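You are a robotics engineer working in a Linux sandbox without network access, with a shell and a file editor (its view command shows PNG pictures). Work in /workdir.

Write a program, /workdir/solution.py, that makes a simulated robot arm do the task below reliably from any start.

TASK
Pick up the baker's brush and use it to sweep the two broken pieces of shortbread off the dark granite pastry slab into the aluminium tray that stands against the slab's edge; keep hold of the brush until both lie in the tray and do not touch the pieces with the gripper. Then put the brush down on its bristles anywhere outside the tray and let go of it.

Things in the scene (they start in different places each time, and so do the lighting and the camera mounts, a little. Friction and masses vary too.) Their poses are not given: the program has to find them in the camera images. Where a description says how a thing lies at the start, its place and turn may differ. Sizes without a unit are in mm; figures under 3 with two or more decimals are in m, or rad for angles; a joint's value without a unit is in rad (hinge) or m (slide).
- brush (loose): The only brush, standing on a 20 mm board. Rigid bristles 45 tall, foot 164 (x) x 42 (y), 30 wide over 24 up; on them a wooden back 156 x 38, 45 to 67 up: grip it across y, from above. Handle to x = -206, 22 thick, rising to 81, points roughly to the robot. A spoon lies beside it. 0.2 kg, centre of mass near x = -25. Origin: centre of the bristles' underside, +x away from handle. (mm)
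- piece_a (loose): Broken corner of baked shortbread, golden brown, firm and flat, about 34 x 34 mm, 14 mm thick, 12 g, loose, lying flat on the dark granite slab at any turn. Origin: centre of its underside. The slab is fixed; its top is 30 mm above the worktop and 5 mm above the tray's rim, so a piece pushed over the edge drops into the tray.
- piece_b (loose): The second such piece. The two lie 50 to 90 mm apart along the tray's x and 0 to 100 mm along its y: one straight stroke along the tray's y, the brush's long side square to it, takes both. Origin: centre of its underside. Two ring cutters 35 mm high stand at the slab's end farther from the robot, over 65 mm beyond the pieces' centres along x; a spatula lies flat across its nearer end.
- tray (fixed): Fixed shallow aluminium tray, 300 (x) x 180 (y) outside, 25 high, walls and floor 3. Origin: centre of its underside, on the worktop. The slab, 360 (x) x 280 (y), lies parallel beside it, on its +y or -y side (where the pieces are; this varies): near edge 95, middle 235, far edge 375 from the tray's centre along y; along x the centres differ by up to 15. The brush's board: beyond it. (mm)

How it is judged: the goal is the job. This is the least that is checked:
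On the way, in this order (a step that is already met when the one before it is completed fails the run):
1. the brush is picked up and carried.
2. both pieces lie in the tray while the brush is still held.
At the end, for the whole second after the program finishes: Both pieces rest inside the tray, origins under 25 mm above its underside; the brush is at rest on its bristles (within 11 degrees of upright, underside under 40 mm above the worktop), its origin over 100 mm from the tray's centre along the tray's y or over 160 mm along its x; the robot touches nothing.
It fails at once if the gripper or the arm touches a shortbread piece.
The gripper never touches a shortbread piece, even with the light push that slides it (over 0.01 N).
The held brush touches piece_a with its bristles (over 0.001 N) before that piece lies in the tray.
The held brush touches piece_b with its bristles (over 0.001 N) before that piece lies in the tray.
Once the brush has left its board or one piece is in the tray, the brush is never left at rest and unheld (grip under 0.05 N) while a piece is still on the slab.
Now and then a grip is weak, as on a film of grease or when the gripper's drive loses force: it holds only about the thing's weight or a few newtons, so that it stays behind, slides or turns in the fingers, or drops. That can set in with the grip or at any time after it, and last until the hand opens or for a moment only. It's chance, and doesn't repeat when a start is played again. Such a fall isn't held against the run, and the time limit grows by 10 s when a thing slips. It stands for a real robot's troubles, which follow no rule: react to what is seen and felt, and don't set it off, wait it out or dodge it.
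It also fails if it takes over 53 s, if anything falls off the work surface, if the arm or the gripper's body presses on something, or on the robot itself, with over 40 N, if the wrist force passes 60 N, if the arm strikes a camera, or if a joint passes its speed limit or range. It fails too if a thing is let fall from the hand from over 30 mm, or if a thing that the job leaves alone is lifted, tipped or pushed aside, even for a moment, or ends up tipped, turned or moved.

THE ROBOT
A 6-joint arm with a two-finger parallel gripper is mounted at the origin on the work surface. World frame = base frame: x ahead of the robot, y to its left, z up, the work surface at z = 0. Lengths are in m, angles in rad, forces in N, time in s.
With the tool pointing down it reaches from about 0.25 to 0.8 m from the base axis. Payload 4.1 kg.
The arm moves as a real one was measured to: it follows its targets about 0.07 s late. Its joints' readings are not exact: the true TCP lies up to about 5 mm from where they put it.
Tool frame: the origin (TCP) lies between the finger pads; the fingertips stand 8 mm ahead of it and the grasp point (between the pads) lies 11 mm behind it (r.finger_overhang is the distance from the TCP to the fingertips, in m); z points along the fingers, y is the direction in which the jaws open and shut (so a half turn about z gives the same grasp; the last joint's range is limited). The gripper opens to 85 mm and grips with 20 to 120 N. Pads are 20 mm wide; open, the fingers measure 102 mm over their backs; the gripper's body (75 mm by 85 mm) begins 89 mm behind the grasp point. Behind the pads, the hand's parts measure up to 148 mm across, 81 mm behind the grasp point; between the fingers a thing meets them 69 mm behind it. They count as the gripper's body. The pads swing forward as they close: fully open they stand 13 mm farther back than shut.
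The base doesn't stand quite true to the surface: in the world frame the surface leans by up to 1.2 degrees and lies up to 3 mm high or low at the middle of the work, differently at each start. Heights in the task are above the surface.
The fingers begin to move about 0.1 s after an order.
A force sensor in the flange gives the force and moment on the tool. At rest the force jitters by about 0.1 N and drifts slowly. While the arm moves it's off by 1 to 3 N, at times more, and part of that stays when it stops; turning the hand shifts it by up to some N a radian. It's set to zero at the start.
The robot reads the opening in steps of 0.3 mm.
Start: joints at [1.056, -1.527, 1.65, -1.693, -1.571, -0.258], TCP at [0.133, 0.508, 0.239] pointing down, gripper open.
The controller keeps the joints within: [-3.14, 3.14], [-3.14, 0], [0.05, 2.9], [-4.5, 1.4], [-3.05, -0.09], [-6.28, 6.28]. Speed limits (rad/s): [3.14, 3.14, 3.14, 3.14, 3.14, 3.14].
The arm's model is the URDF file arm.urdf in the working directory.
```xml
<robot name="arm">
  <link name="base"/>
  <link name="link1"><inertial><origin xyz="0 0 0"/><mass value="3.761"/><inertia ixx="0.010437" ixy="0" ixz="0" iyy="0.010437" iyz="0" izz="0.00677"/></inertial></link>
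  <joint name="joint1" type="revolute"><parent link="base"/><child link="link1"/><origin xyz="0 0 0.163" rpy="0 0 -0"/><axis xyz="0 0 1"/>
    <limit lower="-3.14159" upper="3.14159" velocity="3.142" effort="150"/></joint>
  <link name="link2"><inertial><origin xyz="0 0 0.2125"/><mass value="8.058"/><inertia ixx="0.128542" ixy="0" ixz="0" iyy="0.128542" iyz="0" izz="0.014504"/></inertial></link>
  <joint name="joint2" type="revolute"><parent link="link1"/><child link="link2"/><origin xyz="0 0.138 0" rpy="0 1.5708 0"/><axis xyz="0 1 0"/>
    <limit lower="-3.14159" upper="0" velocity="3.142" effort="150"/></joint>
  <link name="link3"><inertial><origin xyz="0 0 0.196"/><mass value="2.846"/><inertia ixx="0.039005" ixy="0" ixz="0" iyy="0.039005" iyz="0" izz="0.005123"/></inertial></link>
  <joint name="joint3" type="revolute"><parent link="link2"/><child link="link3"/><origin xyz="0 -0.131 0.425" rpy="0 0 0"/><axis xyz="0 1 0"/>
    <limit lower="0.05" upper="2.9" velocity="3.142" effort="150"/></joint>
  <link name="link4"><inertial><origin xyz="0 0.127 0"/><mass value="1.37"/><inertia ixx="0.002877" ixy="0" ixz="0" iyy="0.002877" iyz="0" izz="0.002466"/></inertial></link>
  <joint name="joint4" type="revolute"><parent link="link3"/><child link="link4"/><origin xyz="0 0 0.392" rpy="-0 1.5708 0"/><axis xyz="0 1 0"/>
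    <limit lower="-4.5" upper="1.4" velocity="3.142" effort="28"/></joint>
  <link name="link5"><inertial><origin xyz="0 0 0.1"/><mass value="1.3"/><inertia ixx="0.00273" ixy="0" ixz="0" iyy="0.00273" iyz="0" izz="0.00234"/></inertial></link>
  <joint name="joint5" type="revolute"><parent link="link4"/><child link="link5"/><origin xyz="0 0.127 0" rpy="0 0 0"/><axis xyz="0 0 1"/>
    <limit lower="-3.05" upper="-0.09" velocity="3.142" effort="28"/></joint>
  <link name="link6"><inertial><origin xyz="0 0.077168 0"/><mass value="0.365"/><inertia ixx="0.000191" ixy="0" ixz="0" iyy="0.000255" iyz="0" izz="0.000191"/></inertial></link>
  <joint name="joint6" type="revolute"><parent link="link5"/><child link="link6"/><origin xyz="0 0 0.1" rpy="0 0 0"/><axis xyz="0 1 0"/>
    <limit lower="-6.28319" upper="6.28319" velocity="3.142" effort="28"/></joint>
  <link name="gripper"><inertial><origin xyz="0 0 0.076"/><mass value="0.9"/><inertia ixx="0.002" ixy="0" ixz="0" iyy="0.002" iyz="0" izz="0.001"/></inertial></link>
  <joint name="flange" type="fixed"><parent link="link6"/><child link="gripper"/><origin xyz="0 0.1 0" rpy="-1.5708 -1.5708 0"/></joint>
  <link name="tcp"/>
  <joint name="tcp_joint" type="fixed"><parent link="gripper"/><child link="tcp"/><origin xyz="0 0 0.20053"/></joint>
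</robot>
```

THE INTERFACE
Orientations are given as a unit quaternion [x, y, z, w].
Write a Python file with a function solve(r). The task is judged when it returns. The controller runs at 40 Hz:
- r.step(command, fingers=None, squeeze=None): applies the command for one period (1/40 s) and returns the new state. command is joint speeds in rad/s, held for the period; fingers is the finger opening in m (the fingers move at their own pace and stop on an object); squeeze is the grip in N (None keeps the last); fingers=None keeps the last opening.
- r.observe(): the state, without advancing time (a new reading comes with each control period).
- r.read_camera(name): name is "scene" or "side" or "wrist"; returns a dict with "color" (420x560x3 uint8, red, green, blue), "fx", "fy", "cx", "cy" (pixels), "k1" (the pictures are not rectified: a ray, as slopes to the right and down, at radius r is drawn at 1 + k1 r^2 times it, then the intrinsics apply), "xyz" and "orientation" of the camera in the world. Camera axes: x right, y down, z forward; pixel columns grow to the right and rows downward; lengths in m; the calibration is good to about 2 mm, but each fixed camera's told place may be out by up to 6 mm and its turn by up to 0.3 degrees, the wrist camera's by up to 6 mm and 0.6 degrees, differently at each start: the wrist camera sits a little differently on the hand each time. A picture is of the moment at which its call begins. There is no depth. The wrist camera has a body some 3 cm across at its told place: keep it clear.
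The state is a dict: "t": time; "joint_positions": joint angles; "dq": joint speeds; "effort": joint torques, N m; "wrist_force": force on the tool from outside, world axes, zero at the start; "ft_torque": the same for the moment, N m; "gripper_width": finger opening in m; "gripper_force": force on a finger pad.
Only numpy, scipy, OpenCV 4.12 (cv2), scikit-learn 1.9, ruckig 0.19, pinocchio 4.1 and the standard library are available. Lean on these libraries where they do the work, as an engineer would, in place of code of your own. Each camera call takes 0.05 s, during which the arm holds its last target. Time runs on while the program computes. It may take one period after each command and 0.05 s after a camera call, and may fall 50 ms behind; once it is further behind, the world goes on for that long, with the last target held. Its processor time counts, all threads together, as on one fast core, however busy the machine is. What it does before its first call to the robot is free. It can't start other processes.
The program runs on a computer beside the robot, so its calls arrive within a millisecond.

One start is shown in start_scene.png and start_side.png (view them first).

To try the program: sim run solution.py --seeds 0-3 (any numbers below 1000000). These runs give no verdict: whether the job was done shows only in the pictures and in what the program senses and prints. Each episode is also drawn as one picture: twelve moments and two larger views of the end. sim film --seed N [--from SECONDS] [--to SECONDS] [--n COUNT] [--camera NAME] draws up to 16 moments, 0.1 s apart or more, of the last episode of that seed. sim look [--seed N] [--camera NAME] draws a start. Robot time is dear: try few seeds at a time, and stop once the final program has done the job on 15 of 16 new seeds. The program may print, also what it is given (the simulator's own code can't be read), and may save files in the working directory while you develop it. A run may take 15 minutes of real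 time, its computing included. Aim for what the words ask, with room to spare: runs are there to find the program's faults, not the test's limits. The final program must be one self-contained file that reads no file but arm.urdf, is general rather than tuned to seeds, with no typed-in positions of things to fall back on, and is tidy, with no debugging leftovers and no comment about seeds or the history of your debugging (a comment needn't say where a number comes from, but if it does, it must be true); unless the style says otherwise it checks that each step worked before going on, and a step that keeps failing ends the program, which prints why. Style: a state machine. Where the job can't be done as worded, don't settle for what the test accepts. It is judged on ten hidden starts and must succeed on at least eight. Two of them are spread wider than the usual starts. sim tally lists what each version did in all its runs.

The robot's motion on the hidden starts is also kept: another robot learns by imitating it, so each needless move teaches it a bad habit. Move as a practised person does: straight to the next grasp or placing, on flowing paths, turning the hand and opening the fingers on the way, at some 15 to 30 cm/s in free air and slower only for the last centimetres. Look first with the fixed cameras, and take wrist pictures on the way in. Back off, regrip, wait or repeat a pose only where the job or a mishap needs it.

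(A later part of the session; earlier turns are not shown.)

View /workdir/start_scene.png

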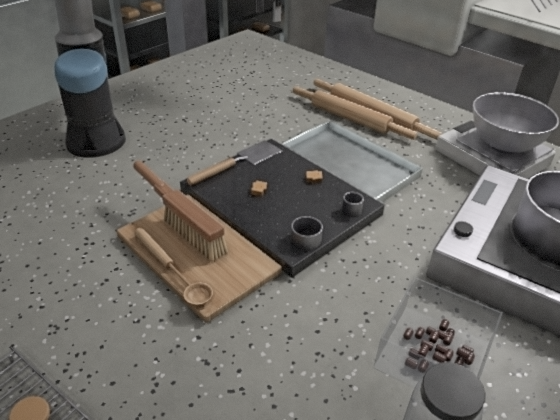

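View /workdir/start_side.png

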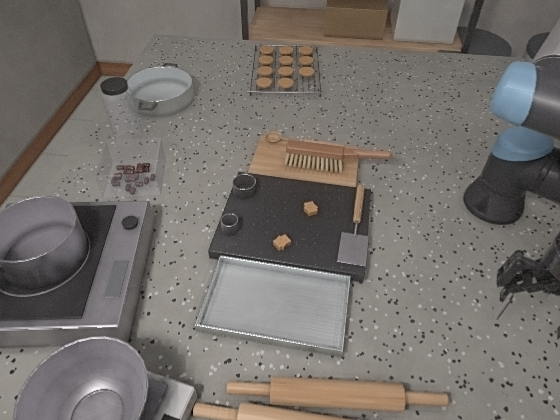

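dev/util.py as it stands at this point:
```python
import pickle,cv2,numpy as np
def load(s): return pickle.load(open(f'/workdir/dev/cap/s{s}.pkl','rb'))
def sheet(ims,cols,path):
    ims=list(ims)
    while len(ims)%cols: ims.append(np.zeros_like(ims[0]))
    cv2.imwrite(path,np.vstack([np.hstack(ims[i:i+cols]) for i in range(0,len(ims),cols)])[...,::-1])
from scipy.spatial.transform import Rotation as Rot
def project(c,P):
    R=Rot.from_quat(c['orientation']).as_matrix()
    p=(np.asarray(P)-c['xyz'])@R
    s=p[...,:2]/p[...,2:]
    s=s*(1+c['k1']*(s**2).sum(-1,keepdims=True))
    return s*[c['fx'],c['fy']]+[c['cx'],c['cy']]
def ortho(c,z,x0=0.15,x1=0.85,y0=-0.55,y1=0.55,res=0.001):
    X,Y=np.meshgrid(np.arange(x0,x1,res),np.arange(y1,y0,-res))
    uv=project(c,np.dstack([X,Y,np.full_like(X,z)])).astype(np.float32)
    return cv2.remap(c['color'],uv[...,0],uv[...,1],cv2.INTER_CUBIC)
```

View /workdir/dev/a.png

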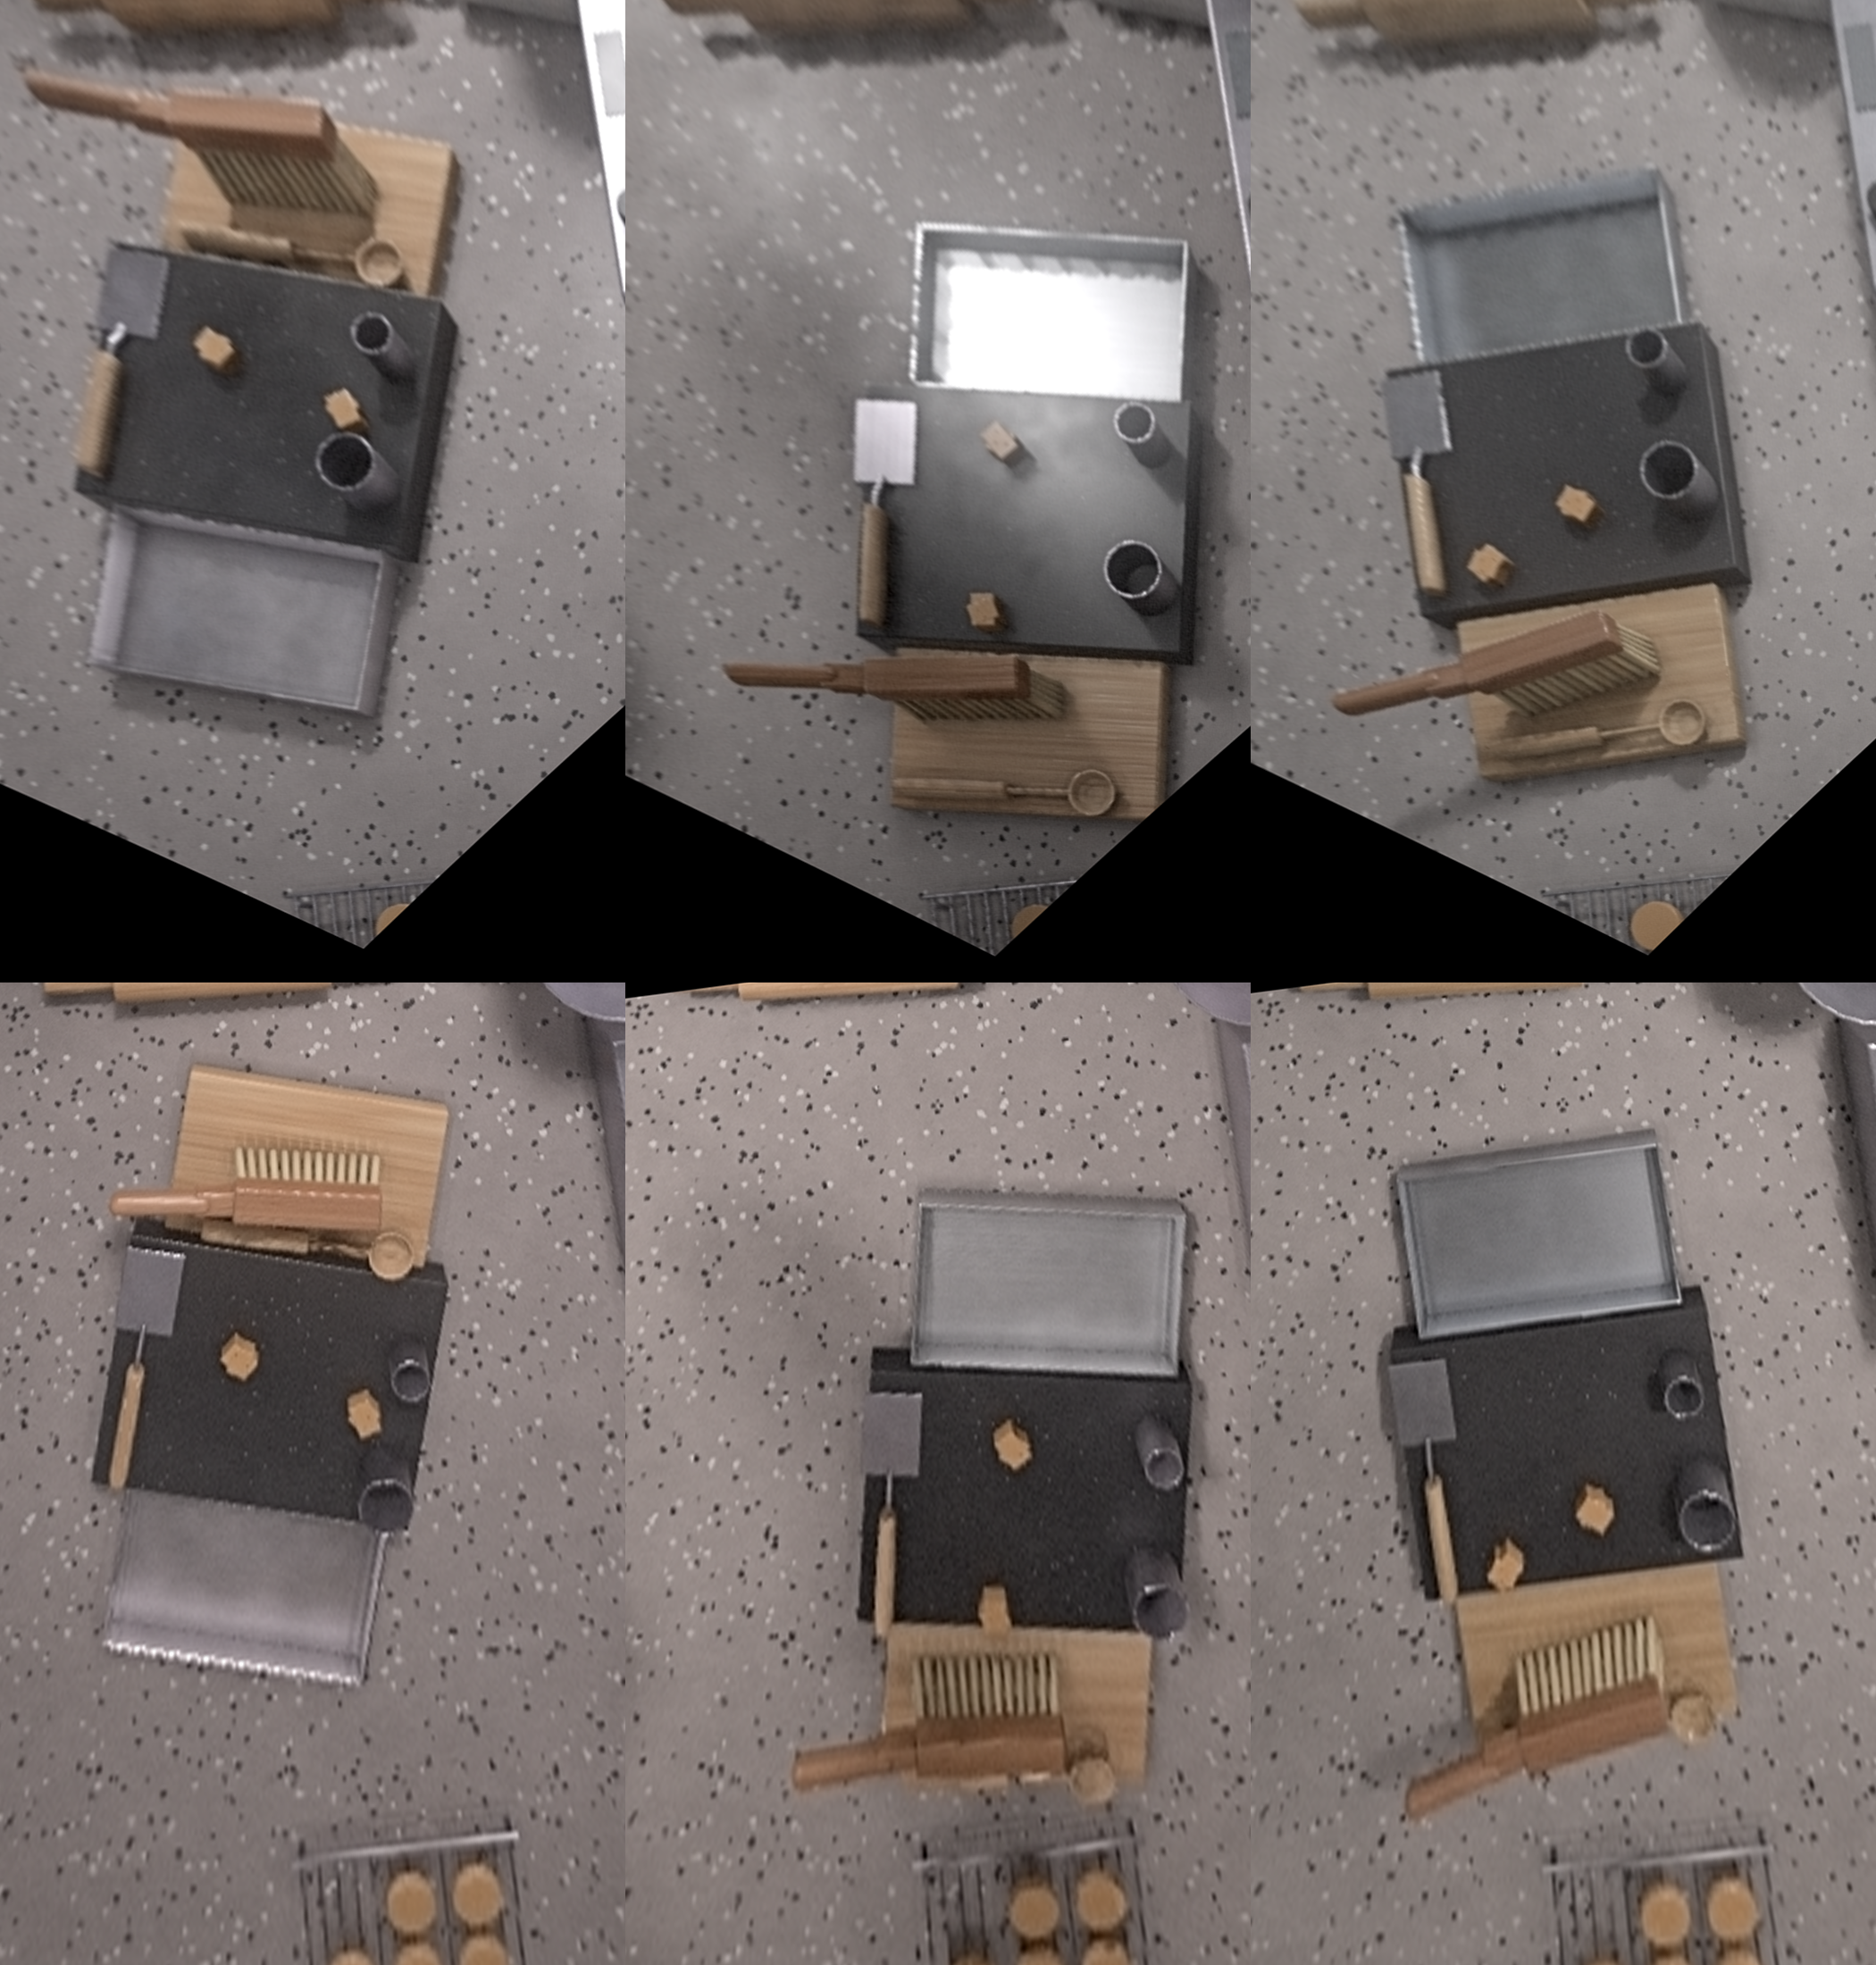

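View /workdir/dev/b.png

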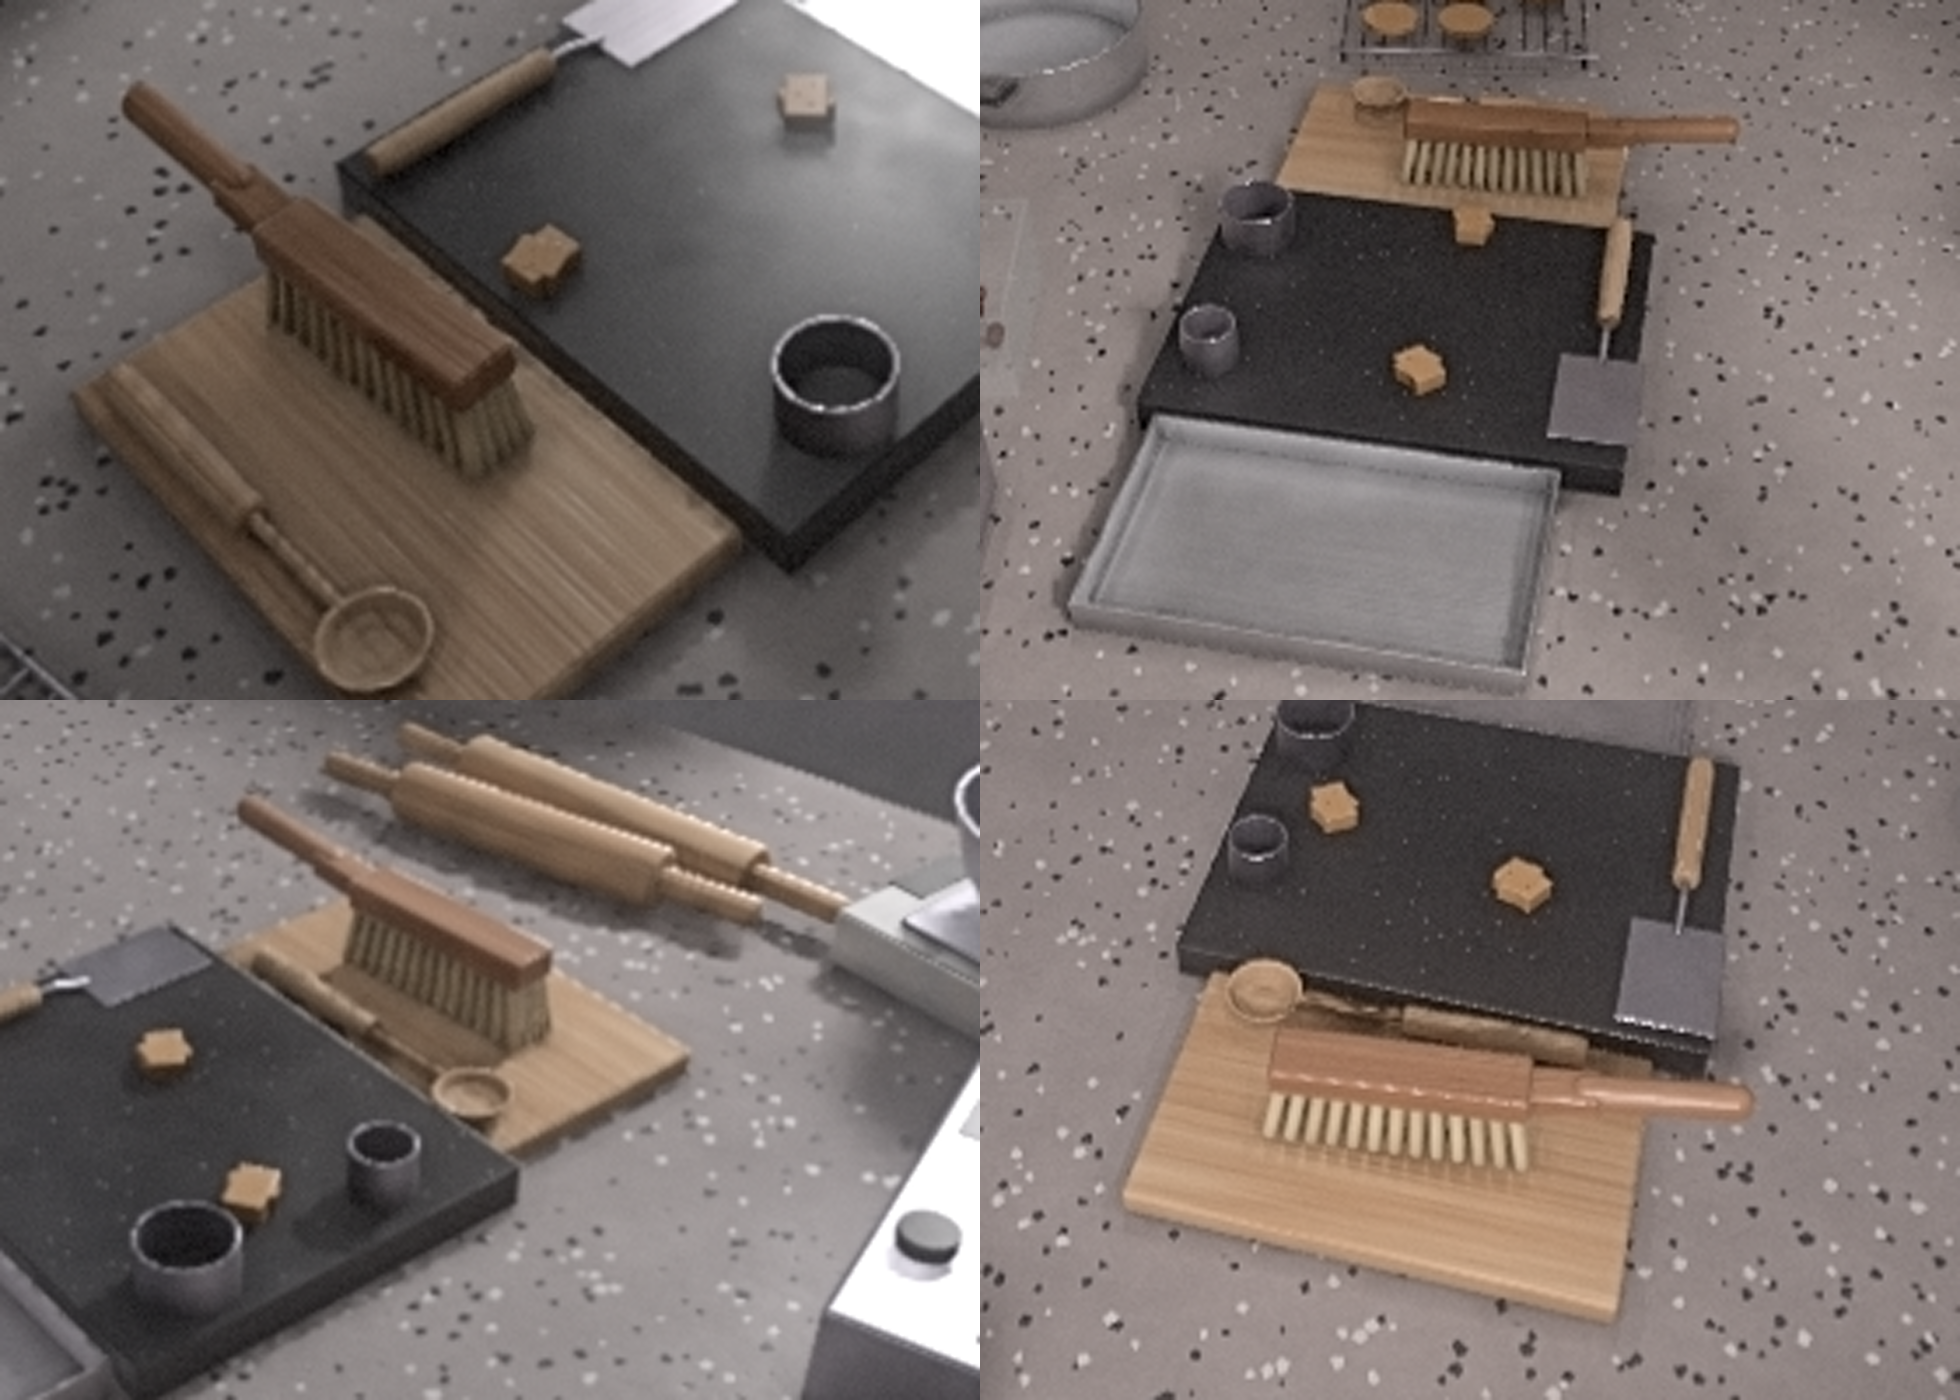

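```bash
cd /workdir/dev; cat > p1.py <<'E'
import cv2
import numpy as np
from scipy.optimize import least_squares
from scipy.spatial.transform import Rotation

cv2.setNumThreads(1)

# ---------------------------------------------------------------- geometry

def pose(xyz=(0, 0, 0), rotvec=(0, 0, 0)):
    T = np.eye(4)
    T[:3, :3] = cv2.Rodrigues(np.asarray(rotvec, float))[0]
    T[:3, 3] = xyz
    return T


def flat_pose(x, y, yaw, z=0.0):
    return pose((x, y, z), (0, 0, yaw))


def inv(T):
    return np.linalg.inv(T)


def apply(T, points):
    return np.asarray(points) @ T[:3, :3].T + T[:3, 3]


def yaw_of(T):
    return np.arctan2(T[1, 0], T[0, 0])


class View:
    """One picture and the pose of its camera in some frame."""

    def __init__(self, shot, T=None):
        self.shot = shot
        self.image = shot["color"]
        self.focal = np.array([shot["fx"], shot["fy"]])
        self.centre = np.array([shot["cx"], shot["cy"]])
        self.k1 = shot["k1"]
        if T is None:
            T = pose(shot["xyz"], Rotation.from_quat(shot["orientation"]).as_rotvec())
        self.T = T

    def seen_from(self, frame):
        """The same view with its pose given in `frame`."""
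        return View(self.shot, inv(frame) @ self.T)

    def project(self, points):
        p = (np.asarray(points) - self.T[:3, 3]) @ self.T[:3, :3]
        s = p[..., :2] / np.maximum(p[..., 2:], 1e-3)
        r2 = np.minimum(s[..., :1] ** 2 + s[..., 1:] ** 2, 2.0)
        return s * (1 + self.k1 * r2) * self.focal + self.centre

    def on_plane(self, pixels, z):
        """Where the pixels' rays meet the level plane at height z."""
        drawn = (np.asarray(pixels) - self.centre) / self.focal
        s = drawn
        for _ in range(4):
            s = drawn / (1 + self.k1 * (s ** 2).sum(-1, keepdims=True))
        ray = np.concatenate([s, np.ones_like(s[..., :1])], -1) @ self.T[:3, :3].T
        return self.T[:3, 3] + ray * (z - self.T[2, 3]) / ray[..., 2:]

    def sample(self, pixels):
        """Colours at a 2-D array of pixel positions; black outside the picture."""
        return cv2.remap(self.image, pixels.astype(np.float32), None, cv2.INTER_LINEAR).astype(np.float32)

    def plan(self, grid, z):
        """The picture laid out on the level plane at height z."""
        return self.sample(self.project(grid.points(z)))


class Grid:
    """A raster on a level plane: columns along x, rows along y."""

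    def __init__(self, x_range, y_range, cell):
        self.cell = cell
        self.origin = np.array([x_range[0], y_range[0]])
        self.x, self.y = np.meshgrid(np.arange(*x_range, cell), np.arange(*y_range, cell))

    def points(self, z):
        return np.dstack([self.x, self.y, np.full_like(self.x, z)])

    def xy(self, column_row):
        return self.origin + self.cell * np.asarray(column_row)


def brightness(rgb):
    return np.log(rgb @ np.full(3, 1 / 3, np.float32) + 8)


def warmth(rgb):
    """High on wood and shortbread, near zero on stone and metal."""
    return np.log((rgb[..., 0] + 8) / (rgb[..., 2] + 8))


def redness(rgb):
    """Higher on the brush's back than on the other wood."""
    return np.log((rgb[..., 0] + 8) / (rgb[..., 1] + 8))


def peak_offset(before, at, after):
    """Sub-sample position of a maximum."""
    return np.clip(0.5 * (before - after) / np.minimum(before - 2 * at + after, -1e-9), -0.5, 0.5)


# ---------------------------------------------------------------- calibration

def match_speckles(views):
    """Pixel pairs at which the two fixed cameras see the same spot of the worktop."""
    grid = Grid((0.05, 1.0), (-0.7, 0.65), 0.0025)
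    maps = []
    for view in views:
        b = brightness(view.plan(grid, 0.0))
        maps.append(np.clip(cv2.GaussianBlur(b, (0, 0), 0.8) - cv2.GaussianBlur(b, (0, 0), 3), -0.12, 0.12))
    half, reach = 16, 20
    border = half + reach
    first, second = [], []
    for row in range(border, grid.x.shape[0] - border, 20):
        for col in range(border, grid.x.shape[1] - border, 20):
            patch = maps[0][row - half:row + half + 1, col - half:col + half + 1]
            if patch.std() < 0.01:
                continue
            area = maps[1][row - border:row + border + 1, col - border:col + border + 1]
            score = cv2.matchTemplate(area, patch, cv2.TM_CCOEFF_NORMED)
            _, best, _, (u, v) = cv2.minMaxLoc(score)
            if best < 0.5 or not (0 < u < 2 * reach and 0 < v < 2 * reach):
                continue
            shift = np.array([u + peak_offset(*score[v, u - 1:u + 2]), v + peak_offset(*score[v - 1:v + 2, u])])
            cv2.circle(score, (u, v), 4, 0, -1)
            if score.max() < 0.7 * best:
                first.append((*grid.xy((col, row)), 0.0))
                second.append((*grid.xy(shift - reach + (col, row)), 0.0))
    return np.array(first), np.array(second)


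def calibrate(views):
    """The worktop's pose in the world, and the fixed cameras' poses on the worktop."""
    first, second = match_speckles(views)
    if len(first) < 15:
        raise Failure("the fixed cameras share too little of the worktop")
    _, agree = cv2.findHomography(first[:, :2], second[:, :2], cv2.RANSAC, 0.002)
    agree = agree.ravel() > 0
    pixels = [view.project(points[agree]) for view, points in zip(views, (first, second))]
    middle = pose(first.mean(0))
    spread = np.array([0.003, 0.012, 0.012] + ([0.003] * 3 + [0.002] * 3) * 2)

    def unpack(p):
        p = p * spread
        worktop = middle @ pose((0, 0, p[0]), (p[1], p[2], 0)) @ inv(middle)
        return worktop, [inv(worktop) @ view.T @ pose(e[:3], e[3:]) for view, e in zip(views, p[3:].reshape(2, 6))]

    def residual(p):
        a, b = (View(view.shot, T).on_plane(px, 0.0) for view, T, px in zip(views, unpack(p)[1], pixels))
        return np.concatenate([(a - b)[:, :2].ravel() / 0.0007, p])

    sol = least_squares(residual, np.zeros(15), method="lm", xtol=1e-3, ftol=1e-3)
    DBG.update(n=len(first),inl=agree.sum(),rms=sol.fun[:-15].std()*0.7,p=sol.x*spread,cov=np.sqrt(np.diag(np.linalg.inv(sol.jac.T@sol.jac)))*spread)
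    return unpack(sol.x)
DBG={}
class Failure(Exception): pass
E
cat > t1.py <<'E'
from util import load
from p1 import *
import time
np.set_printoptions(precision=1,suppress=True,linewidth=200)
for s in range(20):
    d=load(s); t=time.process_time()
    W,Ts=calibrate([View(d[n]) for n in ('scene','side')])
    print(s,round(time.process_time()-t,3),DBG['n'],DBG['inl'],round(DBG['rms'],2),DBG['p']*1e3)
print(DBG['cov']*1e3)
E
OMP_NUM_THREADS=1 python t1.py
```

```text
0 0.125 99 93 0.38 [ 2.1 12.4  4.3  0.3  5.3  3.7 -2.  -1.7  0.1  0.6 -3.  -3.1  1.6  0.3  2. ]
1 0.111 114 113 0.39 [-0.3 -0.1 17.3  0.5 -0.1  0.5 -0.2 -0.4  2.4  0.1 -0.8  0.1 -1.1 -2.1  1. ]
2 0.109 114 111 0.35 [-1.4 16.8 -5.6  3.5  0.2  0.2 -2.4 -0.2  0.   2.9 -2.7  0.3 -0.8  2.9  0.6]
3 0.094 108 105 0.39 [ -3.    2.9 -19.7   1.6  -3.7  -1.5   0.7   0.8   2.8   0.6  -0.7   2.   -1.7  -1.3  -0.9]
4 0.125 107 104 0.36 [ 3.3 -2.5 13.5  1.2  5.1  2.2 -0.4  0.6 -0.4  1.7 -1.3 -1.8  2.2  0.1  1.2]
5 0.093 113 110 0.31 [ 0.7 17.3  1.  -0.2  0.3  0.2  0.8  2.  -1.5 -0.1  0.3  0.1  2.5  0.3 -1.5]
6 0.086 94 93 0.38 [ 1.9  3.4 11.3 -0.2  0.8 -0.2 -1.3  2.4  1.1  0.2  1.4  0.5 -0.9 -1.4 -2.2]
7 0.107 106 103 0.36 [ 0.8 16.8 -7.3  0.5  0.5  0.1 -1.1 -1.6 -2.5  0.6  0.2  0.3  0.2  3.3  1.2]
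8 0.124 96 93 0.33 [ 1.7 -3.5  7.3 -2.9 -1.6 -1.1  3.6 -1.1 -0.3 -2.3  3.8  1.2  0.4 -2.4  1.3]
9 0.125 121 120 0.34 [-0.1 -3.7 13.3  3.4  3.6  2.5 -0.3 -1.9  0.5  3.1 -4.3 -1.8  1.8  1.2  4. ]
10 0.117 102 98 0.38 [ 2.1 10.1 12.8  0.2  2.7  1.4  2.1 -1.9  0.4  0.5 -0.3 -0.9  2.4 -1.2  3.5]
11 0.13 121 118 0.26 [-0.4 -5.6 -5.5  3.6 -0.7 -1.8  1.3  1.8 -0.4  3.4 -0.   2.   0.8  1.8  0.2]
12 0.127 110 107 0.36 [ -1.1 -10.3 -13.8   2.1  -2.6  -2.2   3.9  -2.9  -1.    1.7   0.9   2.4   0.4   1.8   4.3]
13 0.113 111 110 0.32 [ 2.9  5.6 12.7  1.2  1.8 -0.6  3.4 -1.5  1.4  1.9  1.8  0.8  1.3 -1.9  4.2]
14 0.091 108 107 0.33 [ -0.1  -6.2 -10.    2.2   1.1   0.6  -1.8  -1.    1.8   2.   -1.7  -0.1  -1.9   0.5   1.2]
15 0.098 115 115 0.36 [-4.2 16.5 -2.4  0.9 -2.3  1.1 -0.3 -2.5  2.1 -0.4 -3.9 -0.3 -0.4 -0.7  2. ]
16 0.103 115 114 0.34 [ 1.6 -6.1  2.  -1.1 -1.  -1.2 -1.6 -2.  -2.  -0.6  2.9  1.5 -2.8  2.6  0.5]
17 0.091 101 100 0.37 [ 0.9 14.5 -5.3 -0.  -0.7 -0.8  0.3 -0.5  1.6  0.1  1.6  1.2 -1.3 -1.2  0.5]
18 0.09 118 118 0.33 [ -1.7   6.3 -17.4  -0.3  -1.1   0.8   2.   -2.5  -1.2  -1.   -1.6  -0.2   1.8   0.9   2.2]
19 0.1 109 105 0.36 [  0.5  10.1 -10.7   2.6   0.4  -0.6  -1.6   0.9  -0.9   2.5  -0.2   1.   -0.4   2.9  -0.6]
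[2.1 1.3 1.4 2.4 2.2 2.7 1.3 1.3 1.4 2.4 2.2 2.7 1.3 1.3 1.4]
```

```bash
cd /workdir/dev; cat > t2.py <<'E'
from util import load,sheet
from p1 import *
ims=[]
g=Grid((0.2,0.8),(-0.55,0.45),0.002)
rows=[[],[],[],[]]
for s in (4,6,8,9,11,12,13):
    d=load(s); vs=[View(d[n]) for n in ('scene','side')]
    W,Ts=calibrate(vs); vs=[View(v.shot,T) for v,T in zip(vs,Ts)]
    a,b=[v.plan(g,0.085) for v in vs]
    f=lambda m:cv2.applyColorMap(np.clip(m*400,0,255).astype(np.uint8),cv2.COLORMAP_TURBO)[::-1,:,::-1]
    rows[0].append(f(redness(a)));rows[1].append(f(redness(b)))
    rows[2].append(((a+b)/2).astype(np.uint8)[::-1])
sheet(sum(rows[:3],[]),7,'a.png')
E
python t2.py
```

View /workdir/dev/a.png

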